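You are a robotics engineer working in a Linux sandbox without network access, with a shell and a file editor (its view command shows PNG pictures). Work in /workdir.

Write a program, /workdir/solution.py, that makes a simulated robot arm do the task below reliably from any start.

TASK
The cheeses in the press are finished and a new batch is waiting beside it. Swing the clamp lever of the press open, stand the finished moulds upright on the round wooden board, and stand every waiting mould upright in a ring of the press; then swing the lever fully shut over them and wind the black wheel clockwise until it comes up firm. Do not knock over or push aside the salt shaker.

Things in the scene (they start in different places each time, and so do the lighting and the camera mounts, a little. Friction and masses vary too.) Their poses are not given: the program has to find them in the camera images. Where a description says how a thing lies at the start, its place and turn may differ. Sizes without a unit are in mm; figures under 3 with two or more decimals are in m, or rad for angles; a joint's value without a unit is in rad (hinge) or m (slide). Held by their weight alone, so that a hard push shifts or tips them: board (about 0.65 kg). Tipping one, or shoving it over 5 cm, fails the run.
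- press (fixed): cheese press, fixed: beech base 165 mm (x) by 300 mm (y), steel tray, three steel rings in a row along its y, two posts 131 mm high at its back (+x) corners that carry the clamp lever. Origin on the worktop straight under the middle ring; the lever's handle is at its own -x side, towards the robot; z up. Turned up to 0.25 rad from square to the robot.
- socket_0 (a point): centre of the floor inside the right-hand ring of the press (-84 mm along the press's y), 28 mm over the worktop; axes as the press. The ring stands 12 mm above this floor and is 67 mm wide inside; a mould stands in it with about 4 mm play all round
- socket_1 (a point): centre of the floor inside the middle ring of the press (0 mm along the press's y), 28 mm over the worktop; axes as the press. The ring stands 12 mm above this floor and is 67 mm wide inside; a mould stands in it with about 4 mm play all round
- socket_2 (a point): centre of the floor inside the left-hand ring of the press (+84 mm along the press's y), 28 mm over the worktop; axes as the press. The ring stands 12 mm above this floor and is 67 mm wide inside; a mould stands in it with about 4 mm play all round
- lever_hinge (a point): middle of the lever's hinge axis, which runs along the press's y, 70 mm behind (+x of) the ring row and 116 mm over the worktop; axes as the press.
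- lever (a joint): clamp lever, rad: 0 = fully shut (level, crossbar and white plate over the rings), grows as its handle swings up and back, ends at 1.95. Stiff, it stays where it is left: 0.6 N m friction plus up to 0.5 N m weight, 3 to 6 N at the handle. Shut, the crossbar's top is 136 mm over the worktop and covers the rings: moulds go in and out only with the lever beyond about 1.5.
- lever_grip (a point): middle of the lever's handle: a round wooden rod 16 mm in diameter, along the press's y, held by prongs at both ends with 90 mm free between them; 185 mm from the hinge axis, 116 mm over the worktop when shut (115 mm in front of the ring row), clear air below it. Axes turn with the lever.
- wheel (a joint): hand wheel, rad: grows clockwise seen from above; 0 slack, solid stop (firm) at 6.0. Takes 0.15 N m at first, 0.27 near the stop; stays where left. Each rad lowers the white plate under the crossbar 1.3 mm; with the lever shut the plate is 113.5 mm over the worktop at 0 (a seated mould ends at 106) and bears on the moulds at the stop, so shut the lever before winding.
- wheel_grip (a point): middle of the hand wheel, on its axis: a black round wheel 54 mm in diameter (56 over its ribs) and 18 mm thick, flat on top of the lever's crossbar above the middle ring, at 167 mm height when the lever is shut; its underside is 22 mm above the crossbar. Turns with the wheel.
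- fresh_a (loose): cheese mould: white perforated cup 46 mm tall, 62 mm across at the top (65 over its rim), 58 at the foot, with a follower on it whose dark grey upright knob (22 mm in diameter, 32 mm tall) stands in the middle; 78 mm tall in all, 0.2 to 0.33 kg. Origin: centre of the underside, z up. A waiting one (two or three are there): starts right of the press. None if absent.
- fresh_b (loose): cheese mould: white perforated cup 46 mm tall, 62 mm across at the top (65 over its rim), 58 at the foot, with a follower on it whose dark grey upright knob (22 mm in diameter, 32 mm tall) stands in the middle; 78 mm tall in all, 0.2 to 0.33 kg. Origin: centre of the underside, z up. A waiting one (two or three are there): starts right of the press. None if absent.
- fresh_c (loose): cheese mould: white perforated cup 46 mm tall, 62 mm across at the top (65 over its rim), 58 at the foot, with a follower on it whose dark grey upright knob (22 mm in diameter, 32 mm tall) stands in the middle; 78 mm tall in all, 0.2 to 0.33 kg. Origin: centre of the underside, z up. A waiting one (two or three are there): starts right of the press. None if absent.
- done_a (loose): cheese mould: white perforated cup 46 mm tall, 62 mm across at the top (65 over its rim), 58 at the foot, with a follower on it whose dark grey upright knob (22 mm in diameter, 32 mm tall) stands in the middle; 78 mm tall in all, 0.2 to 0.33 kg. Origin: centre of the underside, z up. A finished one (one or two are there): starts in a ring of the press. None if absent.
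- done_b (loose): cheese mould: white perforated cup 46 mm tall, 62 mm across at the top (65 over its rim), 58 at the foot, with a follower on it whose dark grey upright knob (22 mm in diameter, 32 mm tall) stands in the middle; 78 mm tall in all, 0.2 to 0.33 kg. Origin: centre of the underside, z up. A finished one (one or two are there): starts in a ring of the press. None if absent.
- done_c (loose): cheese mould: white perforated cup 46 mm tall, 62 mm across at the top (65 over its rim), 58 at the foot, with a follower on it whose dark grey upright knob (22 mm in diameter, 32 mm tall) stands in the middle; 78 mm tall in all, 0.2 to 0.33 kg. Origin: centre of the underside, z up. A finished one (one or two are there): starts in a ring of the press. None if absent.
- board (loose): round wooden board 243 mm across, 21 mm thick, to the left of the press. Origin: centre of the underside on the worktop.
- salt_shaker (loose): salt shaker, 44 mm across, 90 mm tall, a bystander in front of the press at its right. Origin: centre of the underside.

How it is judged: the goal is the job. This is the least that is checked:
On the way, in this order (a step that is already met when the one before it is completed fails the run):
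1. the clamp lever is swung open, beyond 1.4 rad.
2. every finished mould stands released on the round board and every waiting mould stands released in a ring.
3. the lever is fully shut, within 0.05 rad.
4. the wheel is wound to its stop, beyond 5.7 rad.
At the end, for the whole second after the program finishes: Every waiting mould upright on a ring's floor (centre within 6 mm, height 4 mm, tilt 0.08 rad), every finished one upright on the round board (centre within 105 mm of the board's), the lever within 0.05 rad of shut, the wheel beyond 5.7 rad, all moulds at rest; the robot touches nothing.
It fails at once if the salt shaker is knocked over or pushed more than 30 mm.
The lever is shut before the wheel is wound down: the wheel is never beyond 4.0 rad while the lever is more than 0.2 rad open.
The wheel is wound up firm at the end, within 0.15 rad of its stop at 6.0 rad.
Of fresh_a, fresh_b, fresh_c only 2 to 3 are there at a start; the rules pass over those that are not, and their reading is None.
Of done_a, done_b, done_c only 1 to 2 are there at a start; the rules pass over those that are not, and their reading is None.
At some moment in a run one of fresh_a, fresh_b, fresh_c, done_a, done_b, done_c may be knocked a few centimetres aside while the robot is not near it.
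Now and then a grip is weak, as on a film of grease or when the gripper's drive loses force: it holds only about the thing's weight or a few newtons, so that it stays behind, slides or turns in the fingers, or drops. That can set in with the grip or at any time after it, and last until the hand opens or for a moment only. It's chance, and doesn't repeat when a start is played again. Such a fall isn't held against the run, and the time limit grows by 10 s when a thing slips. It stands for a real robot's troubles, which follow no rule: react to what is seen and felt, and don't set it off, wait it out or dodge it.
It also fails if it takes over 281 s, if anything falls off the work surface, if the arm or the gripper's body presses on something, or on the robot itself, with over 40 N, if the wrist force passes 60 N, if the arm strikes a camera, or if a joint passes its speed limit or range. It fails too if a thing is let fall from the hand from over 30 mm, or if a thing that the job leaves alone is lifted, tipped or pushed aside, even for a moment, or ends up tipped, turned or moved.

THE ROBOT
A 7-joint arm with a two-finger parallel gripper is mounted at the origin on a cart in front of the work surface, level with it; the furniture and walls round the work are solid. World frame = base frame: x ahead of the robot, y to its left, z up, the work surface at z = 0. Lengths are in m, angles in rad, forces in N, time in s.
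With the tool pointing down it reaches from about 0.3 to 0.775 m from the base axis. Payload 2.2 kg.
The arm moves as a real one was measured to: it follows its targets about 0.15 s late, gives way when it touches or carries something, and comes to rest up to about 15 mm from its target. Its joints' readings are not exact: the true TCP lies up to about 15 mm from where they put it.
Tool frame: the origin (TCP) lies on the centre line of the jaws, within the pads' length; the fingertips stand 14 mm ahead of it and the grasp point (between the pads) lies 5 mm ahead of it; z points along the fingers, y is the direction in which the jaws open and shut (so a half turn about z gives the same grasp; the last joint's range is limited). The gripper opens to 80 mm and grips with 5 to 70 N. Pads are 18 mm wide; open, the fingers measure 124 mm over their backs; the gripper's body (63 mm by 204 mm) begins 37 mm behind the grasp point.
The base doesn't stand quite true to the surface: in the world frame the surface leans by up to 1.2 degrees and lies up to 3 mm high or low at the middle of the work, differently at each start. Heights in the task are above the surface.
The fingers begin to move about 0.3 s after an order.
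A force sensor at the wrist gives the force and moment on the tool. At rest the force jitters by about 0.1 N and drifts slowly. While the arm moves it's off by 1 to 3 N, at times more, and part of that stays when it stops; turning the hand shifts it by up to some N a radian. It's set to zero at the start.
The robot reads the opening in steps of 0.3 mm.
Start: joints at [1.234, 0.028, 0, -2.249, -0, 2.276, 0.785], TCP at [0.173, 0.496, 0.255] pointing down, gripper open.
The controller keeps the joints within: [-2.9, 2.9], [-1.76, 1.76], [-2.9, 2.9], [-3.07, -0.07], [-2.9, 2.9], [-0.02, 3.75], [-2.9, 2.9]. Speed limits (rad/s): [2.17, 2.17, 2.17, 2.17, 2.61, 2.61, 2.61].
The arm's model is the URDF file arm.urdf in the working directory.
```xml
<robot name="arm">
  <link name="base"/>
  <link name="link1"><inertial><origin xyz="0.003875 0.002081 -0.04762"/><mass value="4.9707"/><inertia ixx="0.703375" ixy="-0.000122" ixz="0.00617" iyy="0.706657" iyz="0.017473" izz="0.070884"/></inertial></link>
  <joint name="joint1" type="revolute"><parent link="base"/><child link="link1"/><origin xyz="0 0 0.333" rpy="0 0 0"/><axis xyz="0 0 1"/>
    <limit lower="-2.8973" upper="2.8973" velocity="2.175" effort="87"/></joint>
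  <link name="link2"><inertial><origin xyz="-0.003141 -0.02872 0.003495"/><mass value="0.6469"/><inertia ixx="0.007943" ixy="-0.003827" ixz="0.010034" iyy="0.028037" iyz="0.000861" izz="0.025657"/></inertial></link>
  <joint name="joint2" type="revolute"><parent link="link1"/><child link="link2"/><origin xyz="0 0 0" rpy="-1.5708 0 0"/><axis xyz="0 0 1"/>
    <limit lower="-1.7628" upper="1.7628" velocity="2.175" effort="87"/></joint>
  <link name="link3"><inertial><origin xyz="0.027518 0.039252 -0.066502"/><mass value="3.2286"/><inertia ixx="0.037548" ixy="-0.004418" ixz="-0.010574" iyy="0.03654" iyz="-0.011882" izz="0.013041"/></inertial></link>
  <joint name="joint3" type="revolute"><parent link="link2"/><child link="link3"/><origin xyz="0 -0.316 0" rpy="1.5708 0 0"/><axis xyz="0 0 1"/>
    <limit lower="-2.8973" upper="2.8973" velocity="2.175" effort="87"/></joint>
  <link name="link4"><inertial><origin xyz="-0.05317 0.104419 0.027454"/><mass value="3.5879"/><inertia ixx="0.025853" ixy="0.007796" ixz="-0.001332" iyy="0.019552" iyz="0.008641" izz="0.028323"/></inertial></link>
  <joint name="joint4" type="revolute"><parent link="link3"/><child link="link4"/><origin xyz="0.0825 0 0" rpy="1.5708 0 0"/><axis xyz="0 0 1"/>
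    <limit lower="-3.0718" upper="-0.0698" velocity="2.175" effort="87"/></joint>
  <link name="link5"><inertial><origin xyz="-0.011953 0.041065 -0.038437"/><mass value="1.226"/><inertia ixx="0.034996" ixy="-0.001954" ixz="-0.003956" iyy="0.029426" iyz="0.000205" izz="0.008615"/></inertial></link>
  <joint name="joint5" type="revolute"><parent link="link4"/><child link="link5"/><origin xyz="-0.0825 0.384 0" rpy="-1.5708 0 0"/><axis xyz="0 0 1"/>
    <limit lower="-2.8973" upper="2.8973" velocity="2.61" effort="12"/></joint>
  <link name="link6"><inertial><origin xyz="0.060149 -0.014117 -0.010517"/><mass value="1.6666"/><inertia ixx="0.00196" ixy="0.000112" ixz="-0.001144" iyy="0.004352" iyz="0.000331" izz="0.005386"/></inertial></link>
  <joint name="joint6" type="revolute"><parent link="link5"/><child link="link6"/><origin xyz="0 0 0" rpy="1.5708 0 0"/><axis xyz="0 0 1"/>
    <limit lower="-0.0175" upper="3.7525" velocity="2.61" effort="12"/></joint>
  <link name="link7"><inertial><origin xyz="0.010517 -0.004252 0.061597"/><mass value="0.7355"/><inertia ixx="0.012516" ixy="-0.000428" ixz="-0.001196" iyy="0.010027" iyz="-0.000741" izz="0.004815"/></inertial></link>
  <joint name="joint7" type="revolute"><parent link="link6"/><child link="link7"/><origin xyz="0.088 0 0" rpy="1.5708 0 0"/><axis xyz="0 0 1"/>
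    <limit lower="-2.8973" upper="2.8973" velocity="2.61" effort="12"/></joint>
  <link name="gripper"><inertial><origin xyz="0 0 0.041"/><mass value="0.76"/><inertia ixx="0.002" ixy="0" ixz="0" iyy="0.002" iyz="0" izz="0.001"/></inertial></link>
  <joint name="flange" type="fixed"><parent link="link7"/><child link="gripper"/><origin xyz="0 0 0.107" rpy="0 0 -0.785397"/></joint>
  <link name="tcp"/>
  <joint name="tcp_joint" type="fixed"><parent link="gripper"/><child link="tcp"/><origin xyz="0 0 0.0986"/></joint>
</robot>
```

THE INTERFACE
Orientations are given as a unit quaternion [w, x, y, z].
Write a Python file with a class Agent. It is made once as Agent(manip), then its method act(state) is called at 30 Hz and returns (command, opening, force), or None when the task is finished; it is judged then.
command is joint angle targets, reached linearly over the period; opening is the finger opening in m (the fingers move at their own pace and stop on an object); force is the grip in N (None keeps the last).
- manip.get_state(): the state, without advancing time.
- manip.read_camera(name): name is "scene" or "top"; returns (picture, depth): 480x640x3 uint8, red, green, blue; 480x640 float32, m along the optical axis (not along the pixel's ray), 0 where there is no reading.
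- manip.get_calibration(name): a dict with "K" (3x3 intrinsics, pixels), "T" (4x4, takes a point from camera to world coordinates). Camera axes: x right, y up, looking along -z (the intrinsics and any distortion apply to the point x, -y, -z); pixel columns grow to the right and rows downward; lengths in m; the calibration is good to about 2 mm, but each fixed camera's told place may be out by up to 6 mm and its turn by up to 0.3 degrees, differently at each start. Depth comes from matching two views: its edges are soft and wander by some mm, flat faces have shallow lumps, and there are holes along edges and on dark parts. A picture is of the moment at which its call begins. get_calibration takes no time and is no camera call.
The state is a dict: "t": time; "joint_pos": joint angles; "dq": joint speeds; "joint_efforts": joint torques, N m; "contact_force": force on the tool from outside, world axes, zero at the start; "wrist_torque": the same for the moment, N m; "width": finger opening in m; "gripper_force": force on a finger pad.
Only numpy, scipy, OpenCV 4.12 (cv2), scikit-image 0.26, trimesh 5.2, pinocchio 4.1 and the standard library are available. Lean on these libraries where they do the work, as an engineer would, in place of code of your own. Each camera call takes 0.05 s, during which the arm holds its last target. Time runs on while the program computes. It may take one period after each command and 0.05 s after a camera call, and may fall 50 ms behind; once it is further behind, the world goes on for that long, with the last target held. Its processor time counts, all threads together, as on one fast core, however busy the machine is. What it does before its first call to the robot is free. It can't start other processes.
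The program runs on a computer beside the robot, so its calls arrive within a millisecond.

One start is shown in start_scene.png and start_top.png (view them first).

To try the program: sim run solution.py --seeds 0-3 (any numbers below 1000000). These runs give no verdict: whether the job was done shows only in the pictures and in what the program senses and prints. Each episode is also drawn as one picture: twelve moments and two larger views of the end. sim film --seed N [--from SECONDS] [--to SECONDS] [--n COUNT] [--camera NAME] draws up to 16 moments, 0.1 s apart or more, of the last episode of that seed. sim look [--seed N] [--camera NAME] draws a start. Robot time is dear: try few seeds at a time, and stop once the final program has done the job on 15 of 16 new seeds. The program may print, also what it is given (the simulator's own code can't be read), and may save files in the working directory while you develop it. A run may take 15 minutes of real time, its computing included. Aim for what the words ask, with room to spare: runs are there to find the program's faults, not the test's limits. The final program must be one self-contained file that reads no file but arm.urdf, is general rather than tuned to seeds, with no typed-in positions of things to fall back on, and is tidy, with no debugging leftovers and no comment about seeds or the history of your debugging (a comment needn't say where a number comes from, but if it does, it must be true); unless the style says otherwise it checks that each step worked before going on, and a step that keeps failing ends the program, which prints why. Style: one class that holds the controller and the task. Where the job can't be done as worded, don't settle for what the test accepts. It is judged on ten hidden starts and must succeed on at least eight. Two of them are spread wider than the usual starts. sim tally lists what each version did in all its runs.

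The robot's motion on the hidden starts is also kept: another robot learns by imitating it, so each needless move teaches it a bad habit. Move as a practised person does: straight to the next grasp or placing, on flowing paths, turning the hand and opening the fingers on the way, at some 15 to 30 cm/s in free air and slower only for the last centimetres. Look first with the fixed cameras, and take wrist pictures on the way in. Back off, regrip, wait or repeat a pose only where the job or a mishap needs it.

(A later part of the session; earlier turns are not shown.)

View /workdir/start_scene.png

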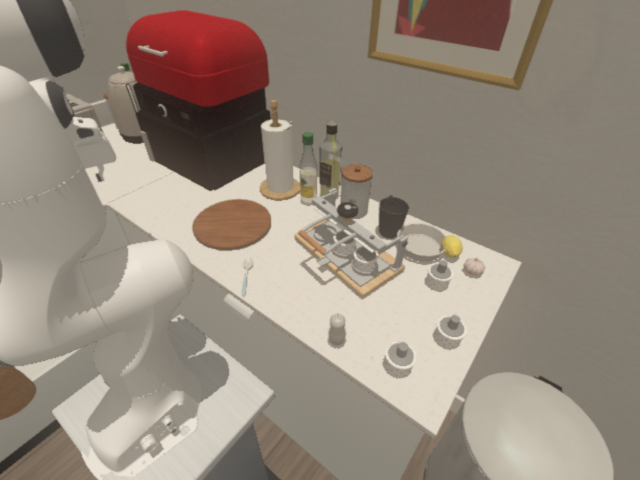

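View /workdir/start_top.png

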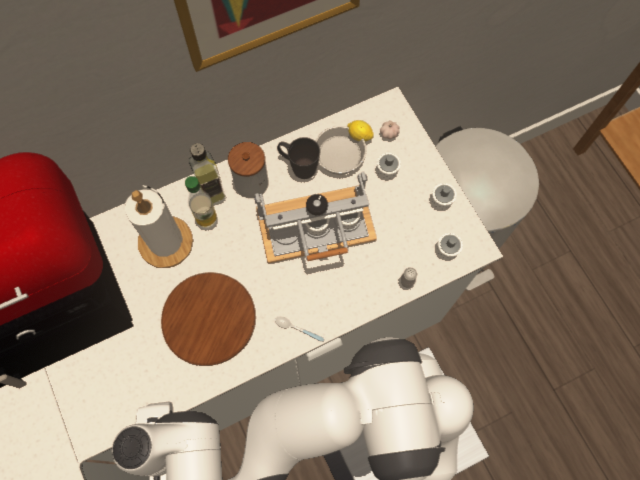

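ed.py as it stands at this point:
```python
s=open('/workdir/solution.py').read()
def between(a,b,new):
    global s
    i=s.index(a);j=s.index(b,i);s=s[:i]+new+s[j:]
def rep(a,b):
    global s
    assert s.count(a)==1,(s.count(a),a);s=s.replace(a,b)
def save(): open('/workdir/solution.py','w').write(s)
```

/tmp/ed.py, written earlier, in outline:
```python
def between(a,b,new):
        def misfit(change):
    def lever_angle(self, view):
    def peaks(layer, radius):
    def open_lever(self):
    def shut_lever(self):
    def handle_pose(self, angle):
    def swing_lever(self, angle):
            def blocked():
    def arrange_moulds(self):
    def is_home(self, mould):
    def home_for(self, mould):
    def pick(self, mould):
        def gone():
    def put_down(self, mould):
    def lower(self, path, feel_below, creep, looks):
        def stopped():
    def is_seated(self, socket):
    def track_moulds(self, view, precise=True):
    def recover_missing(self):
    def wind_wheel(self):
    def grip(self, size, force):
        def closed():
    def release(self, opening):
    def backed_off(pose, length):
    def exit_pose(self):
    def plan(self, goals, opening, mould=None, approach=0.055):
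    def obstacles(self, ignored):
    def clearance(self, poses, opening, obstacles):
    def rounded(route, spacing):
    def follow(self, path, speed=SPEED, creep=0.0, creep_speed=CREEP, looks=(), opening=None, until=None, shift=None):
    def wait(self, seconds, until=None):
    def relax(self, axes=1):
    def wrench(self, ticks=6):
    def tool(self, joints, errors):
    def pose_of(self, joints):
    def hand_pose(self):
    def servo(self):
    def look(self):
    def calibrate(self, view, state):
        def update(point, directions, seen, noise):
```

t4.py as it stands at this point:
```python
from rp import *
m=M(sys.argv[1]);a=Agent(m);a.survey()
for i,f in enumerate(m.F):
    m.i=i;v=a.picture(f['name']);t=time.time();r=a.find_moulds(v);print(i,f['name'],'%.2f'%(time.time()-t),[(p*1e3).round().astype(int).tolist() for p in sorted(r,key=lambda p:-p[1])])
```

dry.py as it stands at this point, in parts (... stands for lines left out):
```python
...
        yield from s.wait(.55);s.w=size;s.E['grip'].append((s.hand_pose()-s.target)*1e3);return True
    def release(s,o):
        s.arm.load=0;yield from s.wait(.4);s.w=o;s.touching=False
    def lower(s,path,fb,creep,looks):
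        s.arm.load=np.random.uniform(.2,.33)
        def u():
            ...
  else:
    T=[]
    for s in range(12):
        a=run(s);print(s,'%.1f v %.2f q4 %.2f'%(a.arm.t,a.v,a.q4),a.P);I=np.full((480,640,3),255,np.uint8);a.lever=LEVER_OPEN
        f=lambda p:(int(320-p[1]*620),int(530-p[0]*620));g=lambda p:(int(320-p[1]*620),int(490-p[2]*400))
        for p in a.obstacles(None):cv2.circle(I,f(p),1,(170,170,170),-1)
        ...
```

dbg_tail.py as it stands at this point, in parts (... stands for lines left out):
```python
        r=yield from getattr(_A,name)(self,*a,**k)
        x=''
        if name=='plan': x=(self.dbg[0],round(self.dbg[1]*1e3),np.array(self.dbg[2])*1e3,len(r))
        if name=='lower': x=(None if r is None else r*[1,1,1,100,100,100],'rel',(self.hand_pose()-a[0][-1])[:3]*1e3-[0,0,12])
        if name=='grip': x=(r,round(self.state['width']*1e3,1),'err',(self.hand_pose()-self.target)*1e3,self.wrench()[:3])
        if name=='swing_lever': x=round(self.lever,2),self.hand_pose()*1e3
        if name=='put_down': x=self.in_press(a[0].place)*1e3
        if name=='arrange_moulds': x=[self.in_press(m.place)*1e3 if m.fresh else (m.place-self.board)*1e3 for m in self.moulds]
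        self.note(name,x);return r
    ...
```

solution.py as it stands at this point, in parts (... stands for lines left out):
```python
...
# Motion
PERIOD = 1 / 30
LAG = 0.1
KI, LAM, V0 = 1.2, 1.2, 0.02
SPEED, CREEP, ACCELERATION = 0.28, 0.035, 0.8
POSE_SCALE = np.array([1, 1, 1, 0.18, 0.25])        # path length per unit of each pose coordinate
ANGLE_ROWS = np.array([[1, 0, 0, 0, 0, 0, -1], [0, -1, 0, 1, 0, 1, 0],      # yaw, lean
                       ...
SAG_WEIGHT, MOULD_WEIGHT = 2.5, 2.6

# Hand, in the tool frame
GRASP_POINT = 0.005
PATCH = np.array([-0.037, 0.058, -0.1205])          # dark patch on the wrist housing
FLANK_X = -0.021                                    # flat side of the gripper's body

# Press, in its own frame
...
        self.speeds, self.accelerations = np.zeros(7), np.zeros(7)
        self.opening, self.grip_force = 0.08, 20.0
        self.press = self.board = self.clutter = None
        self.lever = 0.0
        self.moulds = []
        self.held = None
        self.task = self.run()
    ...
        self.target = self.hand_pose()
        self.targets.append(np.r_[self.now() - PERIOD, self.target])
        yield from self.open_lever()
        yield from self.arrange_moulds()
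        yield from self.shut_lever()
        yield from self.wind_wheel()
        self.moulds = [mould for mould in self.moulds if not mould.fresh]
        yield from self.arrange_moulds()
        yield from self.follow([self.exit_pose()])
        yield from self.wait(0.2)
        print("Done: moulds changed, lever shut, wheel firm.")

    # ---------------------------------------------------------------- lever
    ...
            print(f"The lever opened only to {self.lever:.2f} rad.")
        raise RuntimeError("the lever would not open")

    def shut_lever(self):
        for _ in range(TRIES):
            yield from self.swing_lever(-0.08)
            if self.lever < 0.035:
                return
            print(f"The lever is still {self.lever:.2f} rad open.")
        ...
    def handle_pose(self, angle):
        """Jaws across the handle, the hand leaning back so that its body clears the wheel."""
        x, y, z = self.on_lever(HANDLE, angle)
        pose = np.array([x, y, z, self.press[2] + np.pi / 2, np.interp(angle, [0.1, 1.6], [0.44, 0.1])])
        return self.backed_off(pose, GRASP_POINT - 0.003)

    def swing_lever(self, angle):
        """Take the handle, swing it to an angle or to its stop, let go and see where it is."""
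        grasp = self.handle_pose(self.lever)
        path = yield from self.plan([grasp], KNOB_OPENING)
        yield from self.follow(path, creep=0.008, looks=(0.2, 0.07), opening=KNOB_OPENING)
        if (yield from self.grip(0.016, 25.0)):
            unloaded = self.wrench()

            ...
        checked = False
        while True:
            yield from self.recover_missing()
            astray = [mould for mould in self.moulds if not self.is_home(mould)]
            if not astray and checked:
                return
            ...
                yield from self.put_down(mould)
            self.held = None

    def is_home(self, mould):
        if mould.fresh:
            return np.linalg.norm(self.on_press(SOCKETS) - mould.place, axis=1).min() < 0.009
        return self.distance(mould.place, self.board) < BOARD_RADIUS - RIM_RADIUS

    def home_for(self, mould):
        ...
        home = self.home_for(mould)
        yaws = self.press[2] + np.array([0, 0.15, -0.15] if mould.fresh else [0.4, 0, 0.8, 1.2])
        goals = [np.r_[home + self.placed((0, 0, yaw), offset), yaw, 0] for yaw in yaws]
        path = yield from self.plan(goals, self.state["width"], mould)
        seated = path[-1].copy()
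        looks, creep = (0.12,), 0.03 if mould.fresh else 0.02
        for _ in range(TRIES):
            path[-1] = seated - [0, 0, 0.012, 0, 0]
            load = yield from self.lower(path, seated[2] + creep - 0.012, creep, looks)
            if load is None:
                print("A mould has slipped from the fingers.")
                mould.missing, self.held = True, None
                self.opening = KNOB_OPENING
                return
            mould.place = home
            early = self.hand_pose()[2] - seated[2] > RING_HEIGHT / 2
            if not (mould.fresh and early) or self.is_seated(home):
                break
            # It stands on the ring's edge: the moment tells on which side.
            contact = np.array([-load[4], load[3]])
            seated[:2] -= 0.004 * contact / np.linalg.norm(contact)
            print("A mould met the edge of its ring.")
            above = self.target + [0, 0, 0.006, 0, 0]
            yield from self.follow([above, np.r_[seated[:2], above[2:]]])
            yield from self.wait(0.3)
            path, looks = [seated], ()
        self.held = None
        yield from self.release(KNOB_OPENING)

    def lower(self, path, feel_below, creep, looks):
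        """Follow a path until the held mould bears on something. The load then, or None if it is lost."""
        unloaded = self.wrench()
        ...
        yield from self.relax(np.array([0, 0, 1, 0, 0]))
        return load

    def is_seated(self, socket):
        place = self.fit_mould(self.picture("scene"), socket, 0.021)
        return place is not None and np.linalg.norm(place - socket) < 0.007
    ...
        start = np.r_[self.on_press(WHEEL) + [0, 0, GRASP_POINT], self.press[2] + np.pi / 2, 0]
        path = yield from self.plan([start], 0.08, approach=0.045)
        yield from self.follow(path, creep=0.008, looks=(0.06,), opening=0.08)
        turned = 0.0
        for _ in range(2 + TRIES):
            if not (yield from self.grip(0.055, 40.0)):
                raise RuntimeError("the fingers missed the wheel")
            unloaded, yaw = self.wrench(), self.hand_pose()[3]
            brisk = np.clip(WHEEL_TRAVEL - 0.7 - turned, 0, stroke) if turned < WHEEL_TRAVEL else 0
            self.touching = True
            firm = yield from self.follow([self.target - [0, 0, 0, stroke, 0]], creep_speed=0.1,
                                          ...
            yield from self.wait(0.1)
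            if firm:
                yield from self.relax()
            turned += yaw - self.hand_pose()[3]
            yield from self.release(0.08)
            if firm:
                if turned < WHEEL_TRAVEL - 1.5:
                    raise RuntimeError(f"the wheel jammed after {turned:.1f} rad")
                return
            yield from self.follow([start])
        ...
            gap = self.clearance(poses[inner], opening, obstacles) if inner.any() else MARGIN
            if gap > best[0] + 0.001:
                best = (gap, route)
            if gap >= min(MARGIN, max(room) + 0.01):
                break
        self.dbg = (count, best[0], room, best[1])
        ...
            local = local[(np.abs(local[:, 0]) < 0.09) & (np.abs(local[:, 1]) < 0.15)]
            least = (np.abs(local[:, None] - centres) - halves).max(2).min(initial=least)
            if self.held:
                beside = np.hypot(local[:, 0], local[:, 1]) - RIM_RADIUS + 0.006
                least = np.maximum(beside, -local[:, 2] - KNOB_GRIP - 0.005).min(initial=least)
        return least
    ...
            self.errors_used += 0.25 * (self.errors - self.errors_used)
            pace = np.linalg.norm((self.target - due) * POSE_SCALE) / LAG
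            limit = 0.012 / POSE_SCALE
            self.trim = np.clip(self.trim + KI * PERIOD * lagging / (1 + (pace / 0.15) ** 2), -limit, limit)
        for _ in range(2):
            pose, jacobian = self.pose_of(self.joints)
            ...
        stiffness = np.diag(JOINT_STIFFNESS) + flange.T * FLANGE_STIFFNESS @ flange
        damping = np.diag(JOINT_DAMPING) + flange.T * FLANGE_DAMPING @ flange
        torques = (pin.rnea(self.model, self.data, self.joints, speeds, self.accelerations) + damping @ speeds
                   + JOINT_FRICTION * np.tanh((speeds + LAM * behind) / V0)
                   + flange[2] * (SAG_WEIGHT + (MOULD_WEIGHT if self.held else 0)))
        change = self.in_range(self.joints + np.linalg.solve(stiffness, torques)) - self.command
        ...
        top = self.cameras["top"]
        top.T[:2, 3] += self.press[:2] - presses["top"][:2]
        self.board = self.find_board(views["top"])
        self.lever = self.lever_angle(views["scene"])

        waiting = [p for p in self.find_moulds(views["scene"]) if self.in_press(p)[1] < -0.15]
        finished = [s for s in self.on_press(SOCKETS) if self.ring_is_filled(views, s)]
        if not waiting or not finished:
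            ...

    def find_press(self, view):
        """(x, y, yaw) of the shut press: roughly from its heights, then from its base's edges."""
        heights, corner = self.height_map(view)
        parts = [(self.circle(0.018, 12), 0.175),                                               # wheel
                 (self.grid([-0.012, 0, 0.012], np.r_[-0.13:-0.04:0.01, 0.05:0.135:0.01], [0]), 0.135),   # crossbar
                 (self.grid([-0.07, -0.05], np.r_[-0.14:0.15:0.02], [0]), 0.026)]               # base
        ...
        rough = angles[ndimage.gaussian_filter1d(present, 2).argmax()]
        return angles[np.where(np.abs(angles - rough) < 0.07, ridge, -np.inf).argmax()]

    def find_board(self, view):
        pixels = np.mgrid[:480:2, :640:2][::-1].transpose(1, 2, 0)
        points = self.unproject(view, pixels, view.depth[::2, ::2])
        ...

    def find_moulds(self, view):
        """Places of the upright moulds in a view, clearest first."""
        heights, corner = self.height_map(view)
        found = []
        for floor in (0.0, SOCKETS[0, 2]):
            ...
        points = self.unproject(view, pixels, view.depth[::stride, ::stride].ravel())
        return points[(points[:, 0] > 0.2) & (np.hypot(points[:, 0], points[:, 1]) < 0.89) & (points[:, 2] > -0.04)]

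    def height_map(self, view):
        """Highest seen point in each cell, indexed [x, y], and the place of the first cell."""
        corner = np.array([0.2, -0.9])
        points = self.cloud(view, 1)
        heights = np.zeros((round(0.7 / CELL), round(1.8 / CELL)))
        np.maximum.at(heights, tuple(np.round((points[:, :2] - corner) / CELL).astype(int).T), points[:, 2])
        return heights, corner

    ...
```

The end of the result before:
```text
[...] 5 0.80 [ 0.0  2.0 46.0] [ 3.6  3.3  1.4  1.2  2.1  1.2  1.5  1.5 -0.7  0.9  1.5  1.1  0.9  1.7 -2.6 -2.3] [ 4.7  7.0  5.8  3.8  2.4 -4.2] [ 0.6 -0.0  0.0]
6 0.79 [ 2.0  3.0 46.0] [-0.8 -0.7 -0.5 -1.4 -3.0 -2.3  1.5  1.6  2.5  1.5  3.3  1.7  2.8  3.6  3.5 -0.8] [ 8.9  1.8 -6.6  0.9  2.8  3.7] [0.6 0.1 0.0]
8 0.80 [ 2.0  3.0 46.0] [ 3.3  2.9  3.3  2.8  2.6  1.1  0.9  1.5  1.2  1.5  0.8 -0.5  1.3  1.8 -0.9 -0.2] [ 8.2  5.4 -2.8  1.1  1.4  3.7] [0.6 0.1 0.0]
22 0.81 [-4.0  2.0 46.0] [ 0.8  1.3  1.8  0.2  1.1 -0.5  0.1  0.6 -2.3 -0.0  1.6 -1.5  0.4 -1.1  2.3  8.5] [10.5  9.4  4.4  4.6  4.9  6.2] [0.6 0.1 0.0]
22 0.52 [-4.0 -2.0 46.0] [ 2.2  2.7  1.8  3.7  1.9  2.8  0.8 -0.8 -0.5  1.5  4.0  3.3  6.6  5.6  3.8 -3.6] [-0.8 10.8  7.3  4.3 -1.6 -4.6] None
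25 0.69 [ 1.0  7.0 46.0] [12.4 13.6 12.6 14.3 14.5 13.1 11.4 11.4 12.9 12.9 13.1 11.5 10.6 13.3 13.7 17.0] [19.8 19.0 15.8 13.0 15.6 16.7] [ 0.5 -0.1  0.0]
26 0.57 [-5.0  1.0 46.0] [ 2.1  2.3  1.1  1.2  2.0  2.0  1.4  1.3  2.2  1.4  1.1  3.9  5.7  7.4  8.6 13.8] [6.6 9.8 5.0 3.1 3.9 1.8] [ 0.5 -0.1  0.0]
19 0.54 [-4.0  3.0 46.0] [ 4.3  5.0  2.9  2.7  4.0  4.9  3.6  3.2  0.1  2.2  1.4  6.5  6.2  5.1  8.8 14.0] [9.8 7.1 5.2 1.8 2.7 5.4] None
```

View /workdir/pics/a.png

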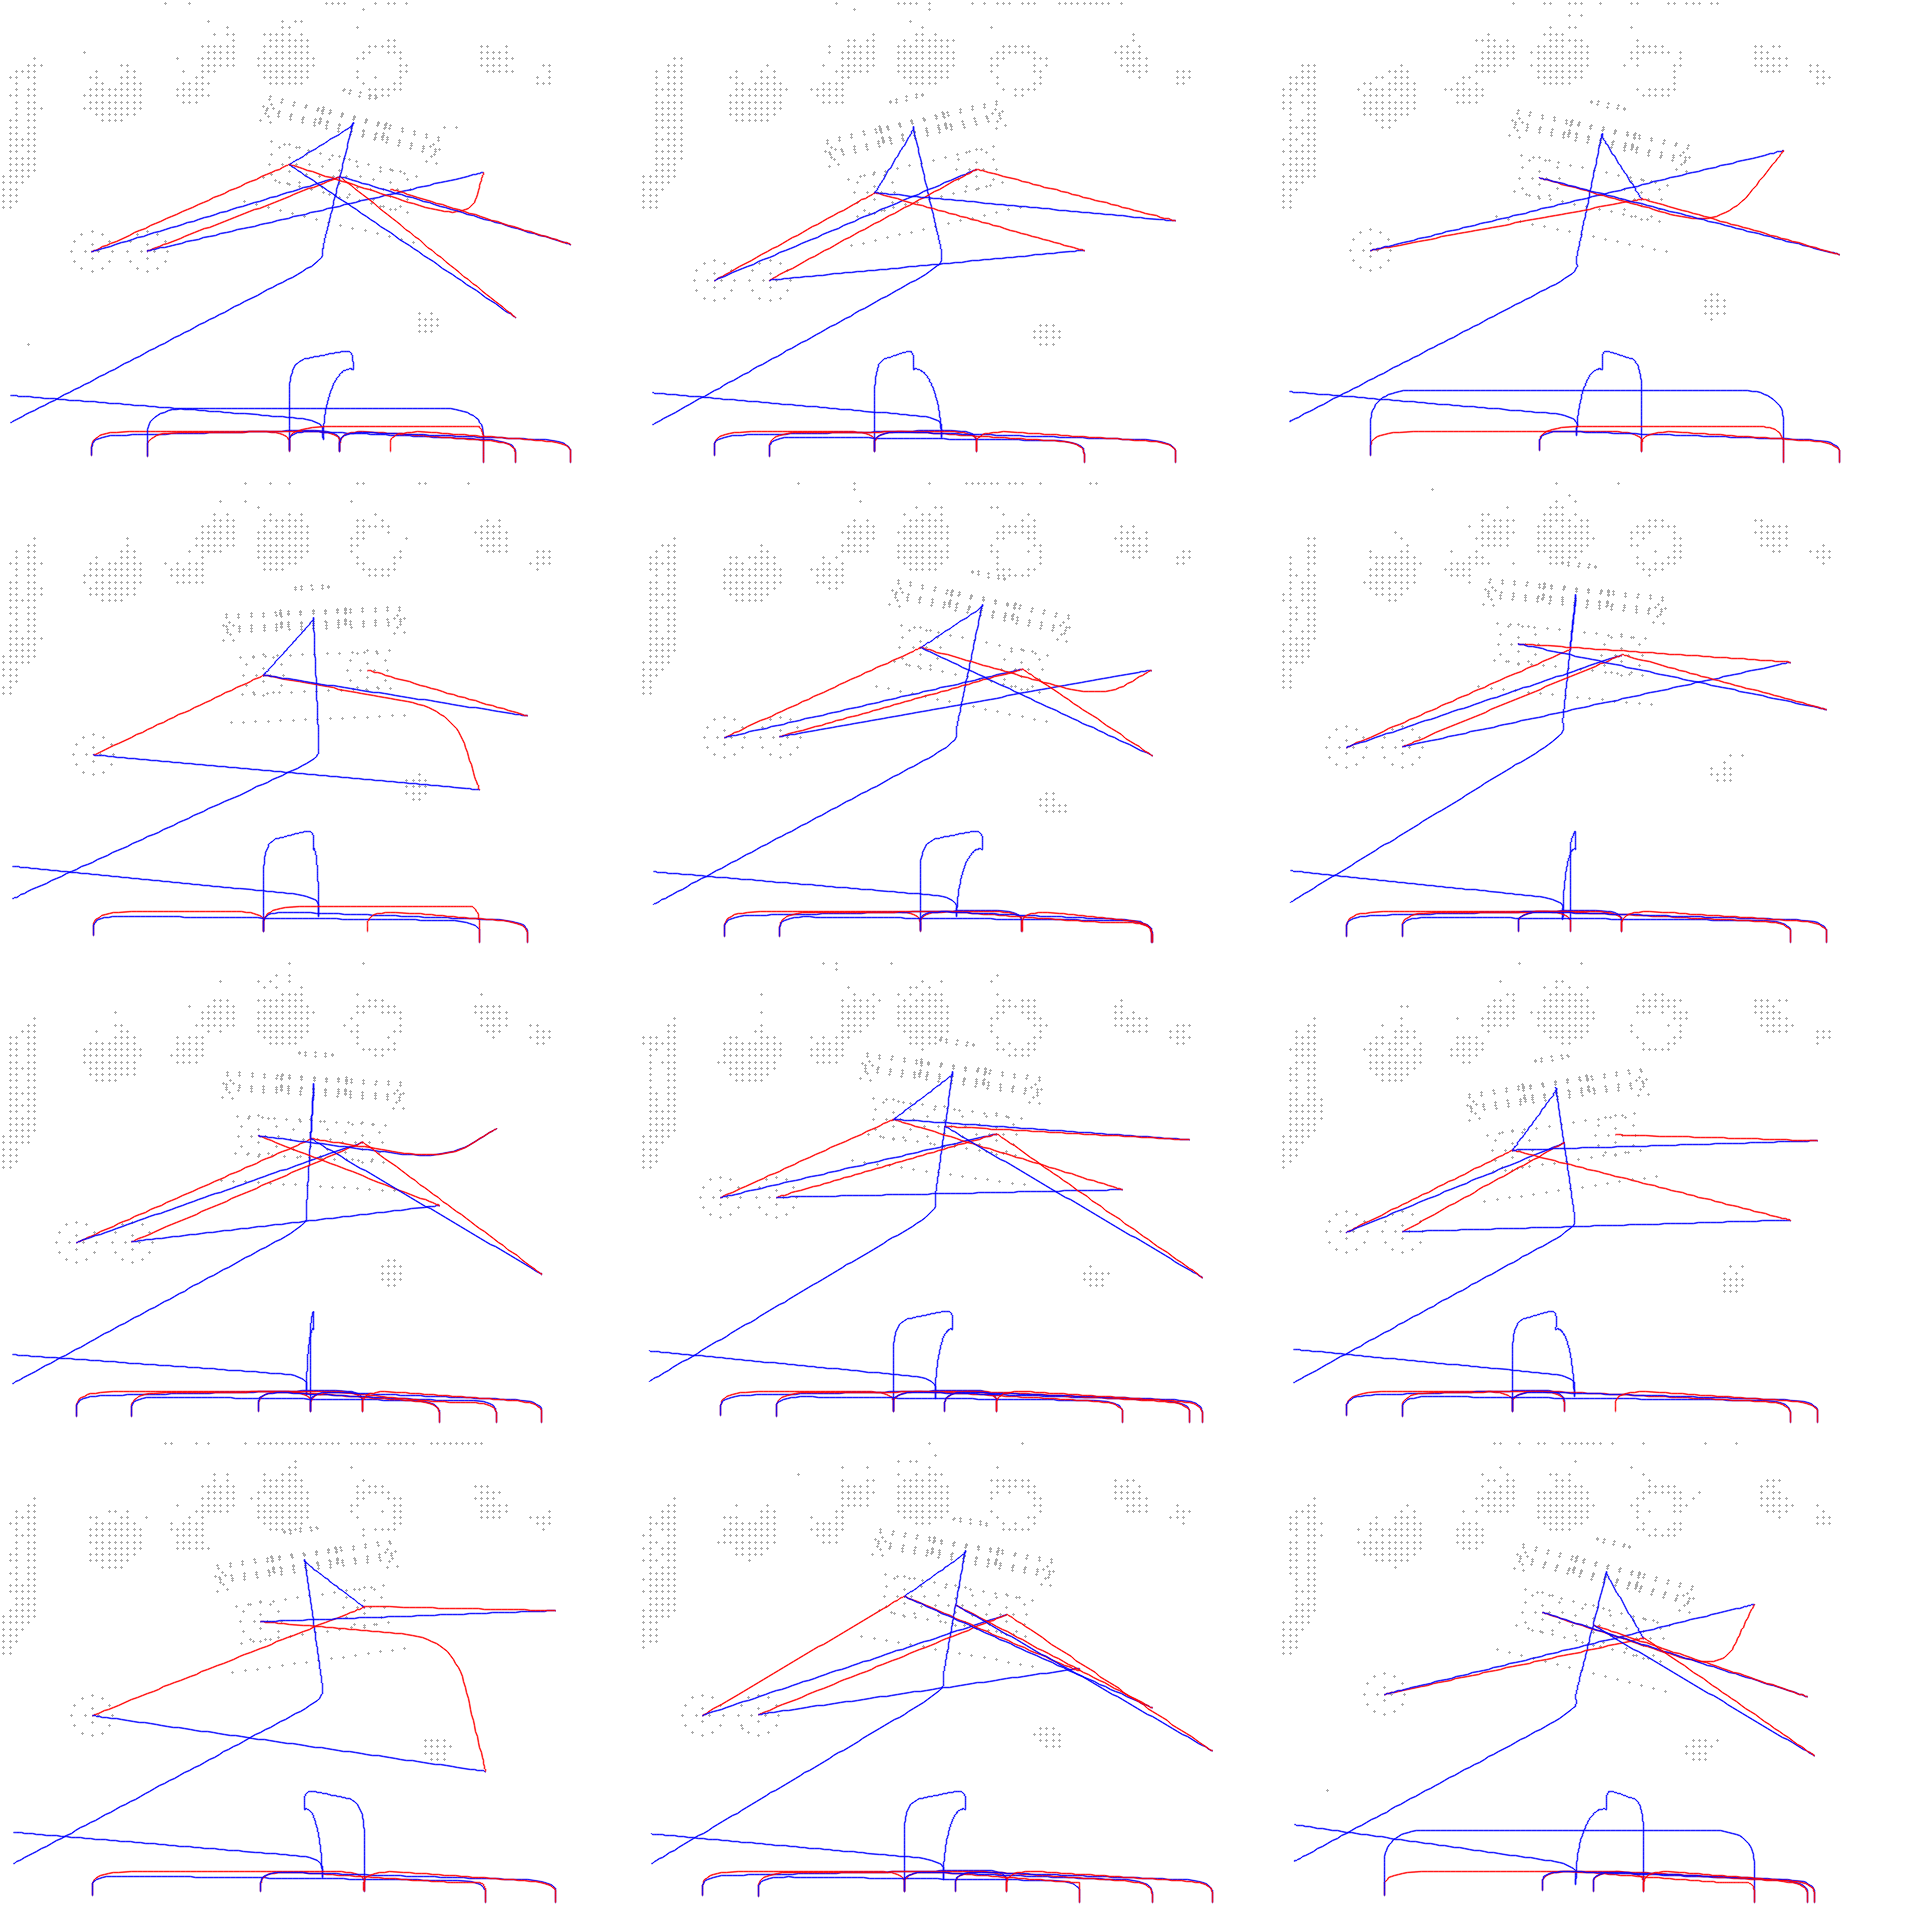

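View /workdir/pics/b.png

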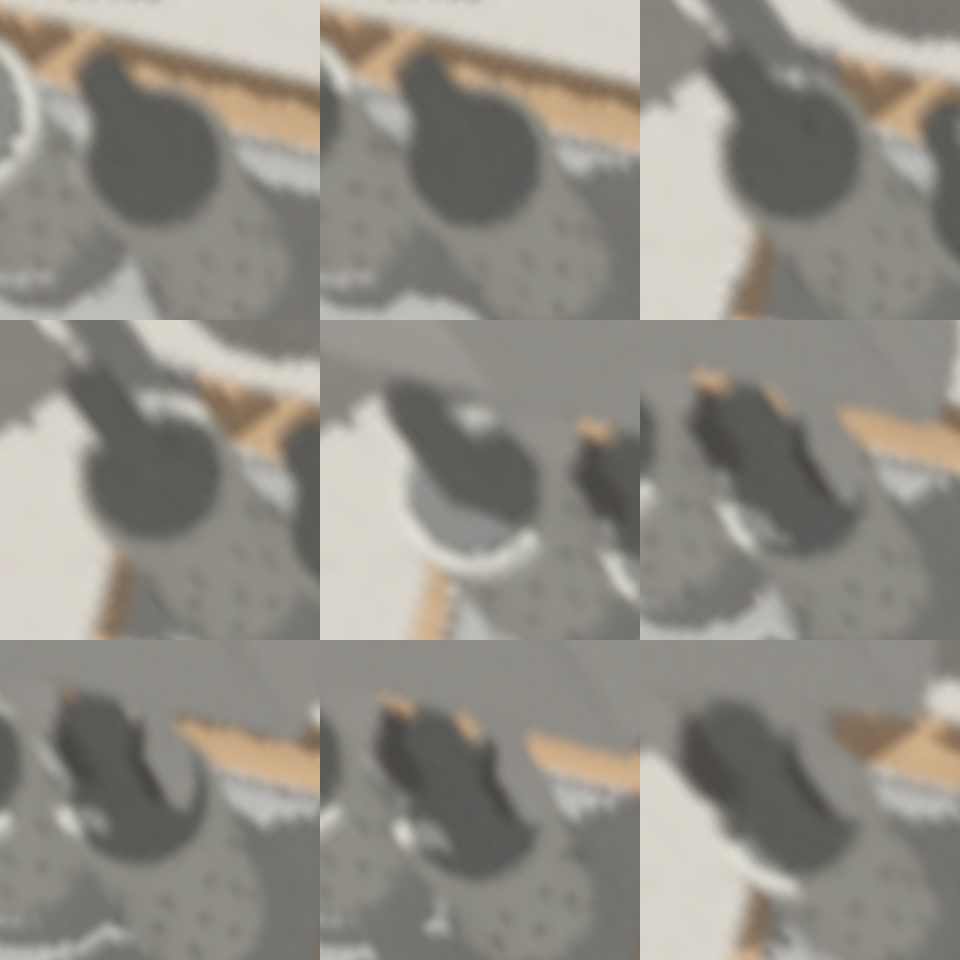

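```bash
cd /workdir; export OMP_NUM_THREADS=1 OPENBLAS_NUM_THREADS=1; python3 - <<'E'
from ed import *
import ed
rep("KI, LAM, V0 = 1.2, 1.2, 0.02\n","")
rep("KI * PERIOD","1.2 * PERIOD");rep("LAM * behind) / V0","1.5 * behind) / 0.02")
rep("def height_map(self, view):","def height_map(self, view, ceiling):")
rep("Highest seen point in each cell,","Highest point under a ceiling in each cell,")
rep("        points = self.cloud(view, 1)\n","        points = self.cloud(view, 1)\n        points = points[points[:, 2] < ceiling]\n")
rep("self.height_map(view)\n        parts","self.height_map(view, 0.24)\n        parts")
rep("self.height_map(view)\n        found","self.height_map(view, 0.11)\n        found")
rep("if gap >= min(MARGIN, max(room) + 0.01):","if gap >= MARGIN:")
rep("- RIM_RADIUS + 0.006","- RIM_RADIUS")
rep('''        yield from self.arrange_moulds()
        yield from self.shut_lever()
        yield from self.wind_wheel()
        self.moulds = [mould for mould in self.moulds if not mould.fresh]
''','''        yield from self.load_and_shut()
        yield from self.wind_wheel()
''')
rep('''    def shut_lever(self):
        for _ in range(TRIES):
            yield from self.swing_lever(-0.08)
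''','''    def load_and_shut(self):
        for _ in range(TRIES):
            yield from self.arrange_moulds()
            yield from self.swing_lever(-0.08, unless=self.astray)
''')
rep("def swing_lever(self, angle):","def swing_lever(self, angle, unless=None):")
rep('''        yield from self.follow(path, creep=0.008, looks=(0.2, 0.07), opening=KNOB_OPENING)
        if (yield from self.grip(0.016, 25.0)):''','''        if (yield from self.follow(path, creep=0.008, looks=(0.2, 0.08), opening=KNOB_OPENING, until=unless)):
            return
        if (yield from self.grip(0.016, 16.0)):''')
rep("[0.44, 0.1]","[0.44, 0.0]")
rep("astray = [mould for mould in self.moulds if not self.is_home(mould)]","astray = self.astray()")
rep("    def is_home(",'''    def astray(self):
        return [mould for mould in self.moulds if mould.missing or not self.is_home(mould)]

    def is_home(''')
between('        path = yield from self.plan(goals, self.state["width"], mould)','    def lower','''        path = yield from self.plan(goals, self.state["width"], mould)
        seated, looks = path.pop(), (0.12,)
        for _ in range(TRIES + 1):
            load = yield from self.lower(path, seated, 0.018 if mould.fresh else 0.008, looks)
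            pose = self.hand_pose()
            if load is None:
                print("A mould has slipped from the fingers.")
                mould.place, mould.missing = np.r_[pose[:2], self.floor_under(pose)], True
                self.opening = KNOB_OPENING
                return
            high = pose[2] - seated[2]
            if high > 0.035 or self.distance(pose, seated) > 0.015:
                raise RuntimeError("the carried mould ran into something")
            if not mould.fresh or high < RING_HEIGHT / 2 or self.is_seated(home):
                break
            # The moment tells on which side the mould has come down on the ring.
            print("A mould met the edge of its ring.")
            contact = np.array([-load[4], load[3]]) - load[:2] * (SENSOR_TO_TCP + KNOB_GRIP)
            seated[:2] -= 0.004 * contact / np.linalg.norm(contact)
            above = np.r_[self.target[:2], pose[2] + 0.006, seated[3:]]
            yield from self.follow([above, np.r_[seated[:2], above[2:]]])
            yield from self.wait(0.3)
            path, looks = [], ()
        mould.place, self.held = home, None
        yield from self.release(KNOB_OPENING)

''')
between('    def lower','    def is_seated','''    def lower(self, path, seated, slow, looks):
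        """Follow a path down to a pose, slowly for the last `slow` metres, until the held mould
        bears on something. Returns the load on the hand then, or None if the mould is lost."""
        unloaded, beyond = self.wrench(), 0.012

        def stopped():
            nonlocal unloaded
            pose = self.hand_pose()
            self.touching = pose[2] < seated[2] + slow and self.distance(pose, seated) < 0.015
            if not self.touching:
                unloaded = self.wrench()
            return self.state["width"] < 0.012 or self.wrench(2)[2] - unloaded[2] > (3.0 if self.touching else 9)

        ended = yield from self.follow([*path, seated - [0, 0, beyond, 0, 0]], creep=slow + beyond, looks=looks, until=stopped)
        if not (ended or (yield from self.wait(0.3, until=stopped))) or self.state["width"] < 0.012:
            self.touching = False
            return None
        yield from self.wait(0.07)
        load = self.wrench(2) - unloaded
        yield from self.relax(np.array([0, 0, 1, 0, 0]))
        return load

''')
rep("GRASP_POINT = 0.005\n","GRASP_POINT = 0.005\nSENSOR_TO_TCP = 0.1\n")
rep("        turned = 0.0\n","")
rep("np.clip(WHEEL_TRAVEL - 0.7 - turned, 0, stroke) if turned < WHEEL_TRAVEL else 0","np.clip(WHEEL_TRAVEL - 0.3 - self.wheel, 0, stroke)")
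rep("turned += yaw","self.wheel += yaw")
rep('''turned < WHEEL_TRAVEL - 1.5:
                    raise RuntimeError(f"the wheel jammed after {turned:.1f} rad")''','''self.wheel < WHEEL_TRAVEL - 0.6:
                    raise RuntimeError(f"the wheel jammed at {self.wheel:.1f} rad")''')
rep("        self.lever = 0.0\n","        self.lever = self.wheel = 0.0\n")
rep('''        self.lever = self.lever_angle(views["scene"])
''','''        self.lever = self.lever_angle(views["scene"])
        self.wheel = self.wheel_angle(views["top"])
''')
rep("    def find_board",'''    def wheel_angle(self, view):
        """The wheel's angle from its white mark, which points along the press's x when slack."""
        angles = np.arange(-0.2, WHEEL_TRAVEL, 0.04)
        spokes = self.placed(self.grid([0], [0], -angles), self.grid(np.arange(0.012, 0.023, 0.002), [0], [0.176]))
        return angles[self.sample(view, view.shade, self.on_lever(spokes, self.lever)).mean(1).argmax()]

    def find_board''')
save()
E
sed -i 's/def lower(s,path,fb,creep,looks):/def lower(s,path,seated,slow,looks):\n        path=[*path,seated-[0,0,.012,0,0]];fb=seated[2]+slow;creep=slow+.012/; s/%(a.arm.t,a.v,a.q4),/%(a.arm.t,a.v,a.q4),round(a.wheel,2),/' dry.py
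sed -i "s/(self.hand_pose()-a\[0\]\[-1\])\[:3\]\*1e3-\[0,0,12\]/(self.hand_pose()-a[1])[:3]*1e3/; s/        if name=='put_down'/        if name=='wind_wheel': x=self.wheel\n&/" dbg_tail.py
python3 dry.py all | grep -v Done; python3 t4.py -0.0199 | head -10;  mkdir -p old; mv data/r-0* old/; cat solution.py dbg_tail.py > dev.py; time sim run dev.py --seeds 1-3
```

```text
0 44.4 v 0.67 q4 -2.95 0.84 [(0, 34, -10, 16), (4, 17, 9, 37), (0, 31, 16, 20), (0, 21, 16, 18), (0, 31, 16, 22), (12, 21, 16, 84), (9, 24, -2, 59), (0, 25, 16, 28), (0, 22, -3, 27), (0, 22, 16, 26), (0, 28, -3, 23), (4, 22, -11, 36)]
1 37.7 v 0.66 q4 -2.94 0.52 [(0, 30, -10, 17), (4, 17, 16, 52), (0, 31, 16, 23), (0, 22, 16, 22), (0, 31, 16, 24), (0, 18, 16, 27), (0, 22, -3, 23), (0, 23, 16, 26), (0, 29, -3, 24), (4, 22, -11, 41)]
2 33.8 v 0.56 q4 -2.97 0.92 [(0, 33, -10, 17), (4, 20, 16, 36), (0, 31, 16, 24), (19, 21, 16, 171), (6, 19, -2, 54), (0, 23, 16, 29), (0, 28, -3, 22), (4, 22, -11, 31)]
3 32.1 v 0.66 q4 -3.02 0.92 [(0, 33, -11, 14), (4, 17, 16, 34), (0, 31, 16, 11), (0, 20, 16, 18), (8, 26, -2, 47), (0, 23, 16, 19), (0, 27, -3, 16), (4, 22, -11, 35)]
4 38.2 v 0.67 q4 -2.94 0.2 [(0, 35, -10, 17), (4, 17, 16, 30), (0, 31, 16, 25), (0, 21, 16, 22), (0, 31, 16, 22), (0, 18, 16, 27), (7, 22, -3, 54), (0, 24, 16, 26), (0, 26, -3, 26), (4, 22, -11, 39)]
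5 39.0 v 0.64 q4 -2.89 1.12 [(0, 34, -10, 17), (4, 18, 9, 39), (0, 31, 16, 25), (0, 21, 16, 23), (0, 31, 16, 25), (0, 17, 16, 30), (1, 16, -3, 25), (0, 24, 16, 20), (0, 30, -3, 22), (4, 22, -11, 37)]
6 44.1 v 0.63 q4 -2.94 0.12 [(0, 35, -11, 15), (4, 18, 9, 28), (0, 31, 16, 22), (0, 21, 16, 20), (0, 31, 16, 21), (0, 18, 16, 24), (3, 26, -3, 32), (2, 21, 16, 32), (8, 28, -4, 47), (0, 23, 16, 20), (0, 29, -3, 19), (4, 22, -11, 30)]
7 44.6 v 0.67 q4 -2.90 1.24 [(0, 35, -10, 16), (4, 17, 16, 39), (0, 31, 16, 22), (0, 21, 16, 21), (0, 31, 16, 19), (0, 18, 16, 19), (0, 17, -3, 24), (0, 17, 16, 24), (3, 16, -3, 31), (0, 24, 16, 25), (0, 30, -3, 21), (4, 22, -11, 33)]
8 37.7 v 0.66 q4 -2.94 1.44 [(0, 33, -11, 15), (4, 17, 9, 21), (0, 32, 16, 12), (0, 23, 16, 18), (0, 31, 16, 20), (0, 19, 16, 12), (0, 23, -3, 10), (0, 24, 16, 12), (0, 29, -3, 11), (4, 22, -11, 18)]
9 33.3 v 0.55 q4 -2.94 1.12 [(0, 31, -11, 8), (4, 20, 16, 20), (0, 31, 16, 16), (0, 20, 16, 18), (6, 26, -2, 27), (0, 24, 16, 18), (0, 29, -3, 20), (4, 22, -11, 29)]
10 44.7 v 0.67 q4 -2.89 0.28 [(0, 34, -10, 8), (4, 17, 16, 24), (0, 29, 16, 13), (0, 21, 16, 11), (0, 28, 1, 11), (0, 18, 16, 13), (6, 32, -3, 23), (0, 23, 16, 12), (0, 23, -3, 11), (0, 24, 16, 12), (0, 30, -3, 10), (4, 22, -11, 19)]
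11 39.8 v 0.57 q4 -2.96 0.16 [(0, 34, -10, 8), (4, 20, 16, 19), (0, 31, 16, 11), (14, 24, 16, 70), (9, 23, -3, 34), (0, 24, 16, 13), (0, 22, -3, 10), (0, 23, 16, 11), (0, 29, -3, 11), (4, 22, -11, 18)]
0 top 0.13 [[576, -264, 0], [342, -315, 0], [459, -405, 0]]
1 scene 0.13 [[577, -264, 0], [343, -315, 0], [461, -405, 0]]
2 scene 0.12 [[577, -264, 0], [343, -315, 0], [461, -405, 0]]
3 scene 0.13 [[577, -264, 0], [343, -315, 0], [461, -405, 0]]
4 scene 0.16 [[589, 50, 28], [570, -30, 28], [577, -264, 0], [343, -315, 0], [461, -405, 0]]
5 scene 0.15 [[589, 51, 28], [570, -30, 28], [577, -264, 0], [343, -315, 0], [461, -405, 0]]
6 scene 0.13 [[592, 53, 28], [569, -30, 28], [577, -264, 0], [343, -315, 0], [461, -405, 0]]
7 top 0.13 [[576, -264, 0], [342, -315, 0], [459, -405, 0]]
8 scene 0.15 [[591, 53, 28], [570, -30, 28], [577, -264, 0], [343, -315, 0], [461, -405, 0]]
9 top 0.12 [[576, -264, 0], [342, -315, 0], [459, -405, 0]]
seed 1: ran (57.27 s, 0.2 s of it while the program computed)
  peaks (forces smoothed over 0.04 s; joint_speed as a share of its limit): {'wrist_N': 15.08, 'joint_speed': 0.65}
  printed:
    0.3 plan (0, 30, ([-10.5]), 3)
    3.8 grip (True, 15.8, 'err', ([ 2.8, -0.4,  0.2,  3.6,  3.9]), ([ 6. ,  0.7, -3.2]))
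    6.5 swing_lever (float64(1.62), ([ 648.1,   77.1,  304.3, 1804.8,  -17.3]))
    6.6 plan (5, 24, ([ 16. ,   2. ,  -2.7, -15.9, -29.6, -26. , -18.3, -23.2]), 4)
    10.1 grip (True, 21.2, 'err', ([-0.4, -0.1,  1.1, -2.4,  5.5]), ([-1.1,  0.1,  1.7]))
    10.2 plan (0, 31, ([16., 16., 16., 16.]), 3)
    12.5 lower (([ -0.4,  -3.2,   6.7, -44.9,  13.9,   0.4]), 'rel', ([ 1. ,  0.4, -0.1]))
    13.0 put_down [-78.7 363.2  21. ]
    13.1 plan (0, 24, ([ 16. ,  -0.1,   3.7, -18.2, -23.1, -29.3, -14.7, -27. ]), 3)
    16.5 grip (True, 21.2, 'err', ([ 0.9, -0.1,  0. ,  5.1,  4.1]), ([-0.6, -0.2,  0.2]))
    16.5 plan (0, 31, ([16., 16., 16., 16.]), 3)
    19.2 lower (([ -0.3,  -2.9,   7. , -38. ,  21.9,   1.2]), 'rel', ([ 0.8,  0.2, -1.4]))
    19.7 put_down [-99.6 278.1  21. ]
    19.8 plan (0, 20, ([16., 16., 16., 16., 16., 16., 16., 16.]), 3)
    23.3 grip (True, 21.2, 'err', ([ 1. , -0.7,  0.2,  4.6,  3.4]), ([-0.4,  0.2,  0.7]))
    23.4 plan (0, 22, ([-3.1, -3. , -3.1]), 3)
    23.8 lower (None, 'rel', ([ -92.1, -337.9,    9.6]))
    A mould has slipped from the fingers.
    23.8 put_down [-164.7 -224.6    0. ]
    24.2 plan (0, 71, ([16., 16., 16., 16., 16., 16., 16., 16.]), 3)
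    26.1 grip (True, 21.2, 'err', ([ 0.8, -0.9, -1. , -2.5,  0.7]), ([-0.4, -0.2,  0.3]))
    26.1 plan (0, 21, ([-2.8, -2.8, -2.8]), 3)
    28.9 lower (([ -1.4,  -2. ,   5.5, -23.5,  29.1,   0.5]), 'rel', ([ 0.7,  0.8, -1.4]))
    29.4 put_down [-2.3 90.4 28. ]
    29.5 plan (0, 19, ([16., 16., 16., 16., 16., 16., 16., 16.]), 3)
    33.0 grip (True, 21.2, 'err', ([ 0.8, -0.6,  0.7,  5.1,  3.7]), ([-0.9, -0.1,  0.9]))
    33.0 plan (0, 30, ([-2.9, -2.9, -2.9]), 3)
    35.6 lower (([ -0.4,  -0.7,   4.2, -15.9,  14. ,   0.2]), 'rel', ([-0.5, -0.4, -0.9]))
    36.2 put_down [ -2.  -80.5  28. ]
    36.2 arrange_moulds [([  1., -47.,   0.]), ([ 2. , 40.6,  0. ]), ([-0.6, 84.5, 28. ]), ([ -2. , -80.5,  28. ])]
    36.3 plan (4, 22, ([-11.]), 3)
    39.8 grip (True, 15.8, 'err', ([2. , 0.7, 0.8, 6.2, 3.2]), ([3.8, 2.5, 0.9]))
    42.8 swing_lever (float64(0.0), ([ 448.3,   33. ,  117.2, 1782.5,  450.9]))
    42.9 plan (2, 21, ([-11.]), 3)
    45.3 grip (True, 53.1, 'err', ([ 1.9, -0.5,  0.6,  2.5,  6.5]), ([2.5, 0.5, 0.3]))
    51.7 grip (True, 52.8, 'err', ([1.7, 0.4, 0. , 5. , 5.3]), ([3.9, 2. , 0. ]))
    54.8 wind_wheel 6.153067758810607
    55.1 arrange_moulds [([-34.2,  -6.6,   0. ]), ([ 1. , 45.9,  0. ]), ([-0.8, 85. , 28. ]), ([ -1.6, -84.7,  28. ])]
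    Done: moulds changed, lever shut, wheel firm.
    data/r0.0068 28 pictures; errors [  6.1   3.1   0.3 -14.5   3.4 -11.7 -15.8   4.6  -1.5   1.9  -0.   -1.7   0.4]
seed 2: ran (49.53 s, 0.23 s of it while the program computed)
  peaks (forces smoothed over 0.04 s; joint_speed as a share of its limit): {'wrist_N': 15.38, 'joint_speed': 0.64}
  printed:
    0.3 plan (0, 33, ([-10.1]), 3)
    3.8 grip (True, 15.8, 'err', ([ 1.3, -0.6, -0.9,  4.6,  1.6]), ([ 2.9, -1.2, -1.6]))
    6.5 swing_lever (float64(1.65), ([ 635.7,   -3.9,  305.2, 1364.7,  -18.3]))
    6.5 plan (4, 19, ([ 16. ,  -2.7,   2.6, -18.4, -23.7, -30. , -14.9, -28.2]), 3)
    9.9 grip (True, 21.2, 'err', ([-0.1, -0.3,  1.1,  0.3,  4.5]), ([-0.5, -0.2,  0.6]))
    10.0 plan (0, 31, ([16., 16., 16., 16.]), 3)
    12.8 lower (([ -1.2,  -1.9,   5.5, -28.8,  10.3,   0.4]), 'rel', ([ 0.4,  0.8, -0.8]))
    13.3 put_down [-168.7  327.5   21. ]
    13.4 plan (19, 17, ([16., 16., 16., 16., 16., 16., 16., 16.]), 3)
    18.4 grip (True, 21.2, 'err', ([ 0.3, -0.9,  0.8,  4.9,  2.6]), ([-0.2, -0.5,  0.3]))
    18.4 plan (6, 18, ([-2.3, -2.3, -2.3]), 4)
    21.6 lower (([ -0.6,  -2. ,   3.5, -17.4,  13.6,   0.4]), 'rel', ([ 0. ,  0.5, -1.7]))
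    22.2 put_down [-0.8 83.1 28. ]
    22.2 plan (0, 21, ([16., 16., 16., 16., 16., 16., 16., 16.]), 3)
    25.8 grip (True, 21.2, 'err', ([ 0.8, -0.9,  0.5,  3. ,  3.7]), ([-0.3, -0.3, -0.1]))
    25.8 plan (0, 26, ([-3.2, -3.2, -3.2]), 3)
    28.5 lower (([ -0.8,  -1.2,   5. , -14.1,  19.2,   2. ]), 'rel', ([-0.6, -0.1, -1.4]))
    29.0 put_down [ -1.9 -86.1  28. ]
    29.0 arrange_moulds [([-1.3, -3.7,  0. ]), ([ -1.9, -86.1,  28. ]), ([-0.9, 83.4, 28. ])]
    29.1 plan (4, 22, ([-11.]), 3)
    32.6 grip (True, 15.8, 'err', ([ 1.1, -0.2,  0.9,  5.6,  0.7]), ([ 2.8, -1. ,  0.7]))
    35.8 swing_lever (float64(-0.03), ([ 437.3,   40.5,  115.7, 1373.7,  453.8]))
    35.8 plan (2, 23, ([-11.]), 4)
    38.3 grip (True, 53.1, 'err', ([ 0.2, -0.6,  0.4, -7.7,  2. ]), ([-2. , -0.6,  2.3]))
    44.7 grip (True, 52.8, 'err', ([ 0.4, -0. , -0.9,  6.2,  1.3]), ([ 0.2,  1. , -2.1]))
    47.4 wind_wheel 6.1211072798498165
    47.4 arrange_moulds [([-1.3, -3.7,  0. ]), ([ -2.5, -86.3,  28. ]), ([-0.9, 83.4, 28. ])]
    Done: moulds changed, lever shut, wheel firm.
    data/r-0.0404 22 pictures; errors [  3.5   3.7   1.5  -9.2   1.6  -8.2 -18.9  -0.1   3.9  -2.8   1.9  -1.9   1.4]
seed 3: ran (47.81 s, 0.12 s of it while the program computed)
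  peaks (forces smoothed over 0.04 s; joint_speed as a share of its limit): {'wrist_N': 16.79, 'joint_speed': 0.64}
  printed:
    0.2 plan (0, 33, ([-10.9]), 3)
    3.8 grip (True, 15.8, 'err', ([ 1.5, -0.5, -0.4,  4.5,  3.1]), ([ 0.1, -0.1, -0.4]))
    6.4 swing_lever (float64(1.63), ([ 631.3,   11.1,  304.9, 1629.1,  -18.6]))
    6.5 plan (5, 26, ([ 16. ,   2.2,  -2.7, -15.6, -29.1, -26. , -18.3, -23.4]), 4)
    10.0 grip (True, 21.2, 'err', ([ 0.2, -0.2,  1. , -2.4,  5.4]), ([-0.1, -0.2,  0.2]))
    10.1 plan (0, 31, ([16., 16., 16., 16.]), 3)
    12.3 lower (([ -1.6,  -3. ,   8.4, -44.1,  31.5,   0.6]), 'rel', ([1. , 0.5, 1.2]))
    12.9 put_down [-114.4  358.4   21. ]
    12.9 plan (0, 21, ([10., 10., 10., 16., 16., 16., 16., 16.]), 3)
    17.0 grip (True, 21.2, 'err', ([ 0.7, -1.7, -0.4,  4.6,  2.3]), ([-0.2, -0.1,  0.5]))
    17.0 plan (8, 22, ([-3., -3., -3.]), 4)
    20.4 lower (([ -2.6,  -1.9,   7.1, -18.7,  40.3,   2.3]), 'rel', ([-0.1,  0.4,  0.5]))
    20.9 put_down [-3.8 82.2 28. ]
    20.9 plan (0, 20, ([16., 16., 16., 16., 16., 16., 16., 16.]), 3)
    24.3 grip (True, 21.2, 'err', ([ 1. , -0.9,  0.4,  3.3,  3.8]), ([ 0.3, -0.3,  0.1]))
    24.3 plan (0, 27, ([-3.2, -3.2, -3.2]), 3)
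    26.7 lower (([ -1.5,  -1.2,   3.3, -18.9,  21.5,  -0. ]), 'rel', ([-1.1, -0.2, -0.2]))
    27.2 put_down [ -2.3 -83.9  28. ]
    27.2 arrange_moulds [([ 1.9, -4.7,  0. ]), ([ -2.3, -83.9,  28. ]), ([-4.1, 82.9, 28. ])]
    27.3 plan (4, 22, ([-11.]), 3)
    30.8 grip (True, 15.8, 'err', ([1.3, 0.5, 1.3, 6.2, 2.6]), ([3.1, 1. , 1.6]))
    33.9 swing_lever (float64(-0.01), ([ 427. ,    5.4,  117.7, 1613.2,  449.1]))
    33.9 plan (2, 22, ([-11.]), 3)
    36.4 grip (True, 52.8, 'err', ([ 1.4,  0.1,  0.6, -3.4,  5.5]), ([2. , 0.9, 0.6]))
    42.8 grip (True, 53.1, 'err', ([ 1.5, -0. , -1.6,  5. ,  1.1]), ([ 1.5,  1. , -1.6]))
    45.4 wind_wheel 6.034692168993591
    45.6 arrange_moulds [([-21.2,  64.7,   0. ]), ([ -2.6, -84.8,  28. ]), ([-3.8, 82.5, 28. ])]
    Done: moulds changed, lever shut, wheel firm.
    data/r-0.0525 23 pictures; errors [  5.   -0.7   1.  -11.7   3.4  -5.8 -14.1   1.6   3.2  -0.6  -3.9  -1.1   1.3]
seed 1 drawn, picture: /workdir/pics/film_19_1.png
seed 2 drawn, picture: /workdir/pics/film_19_2.png
seed 3 drawn, picture: /workdir/pics/film_19_3.png
3 run

real	4m9.049s
user	0m0.100s
sys	0m0.013s
```

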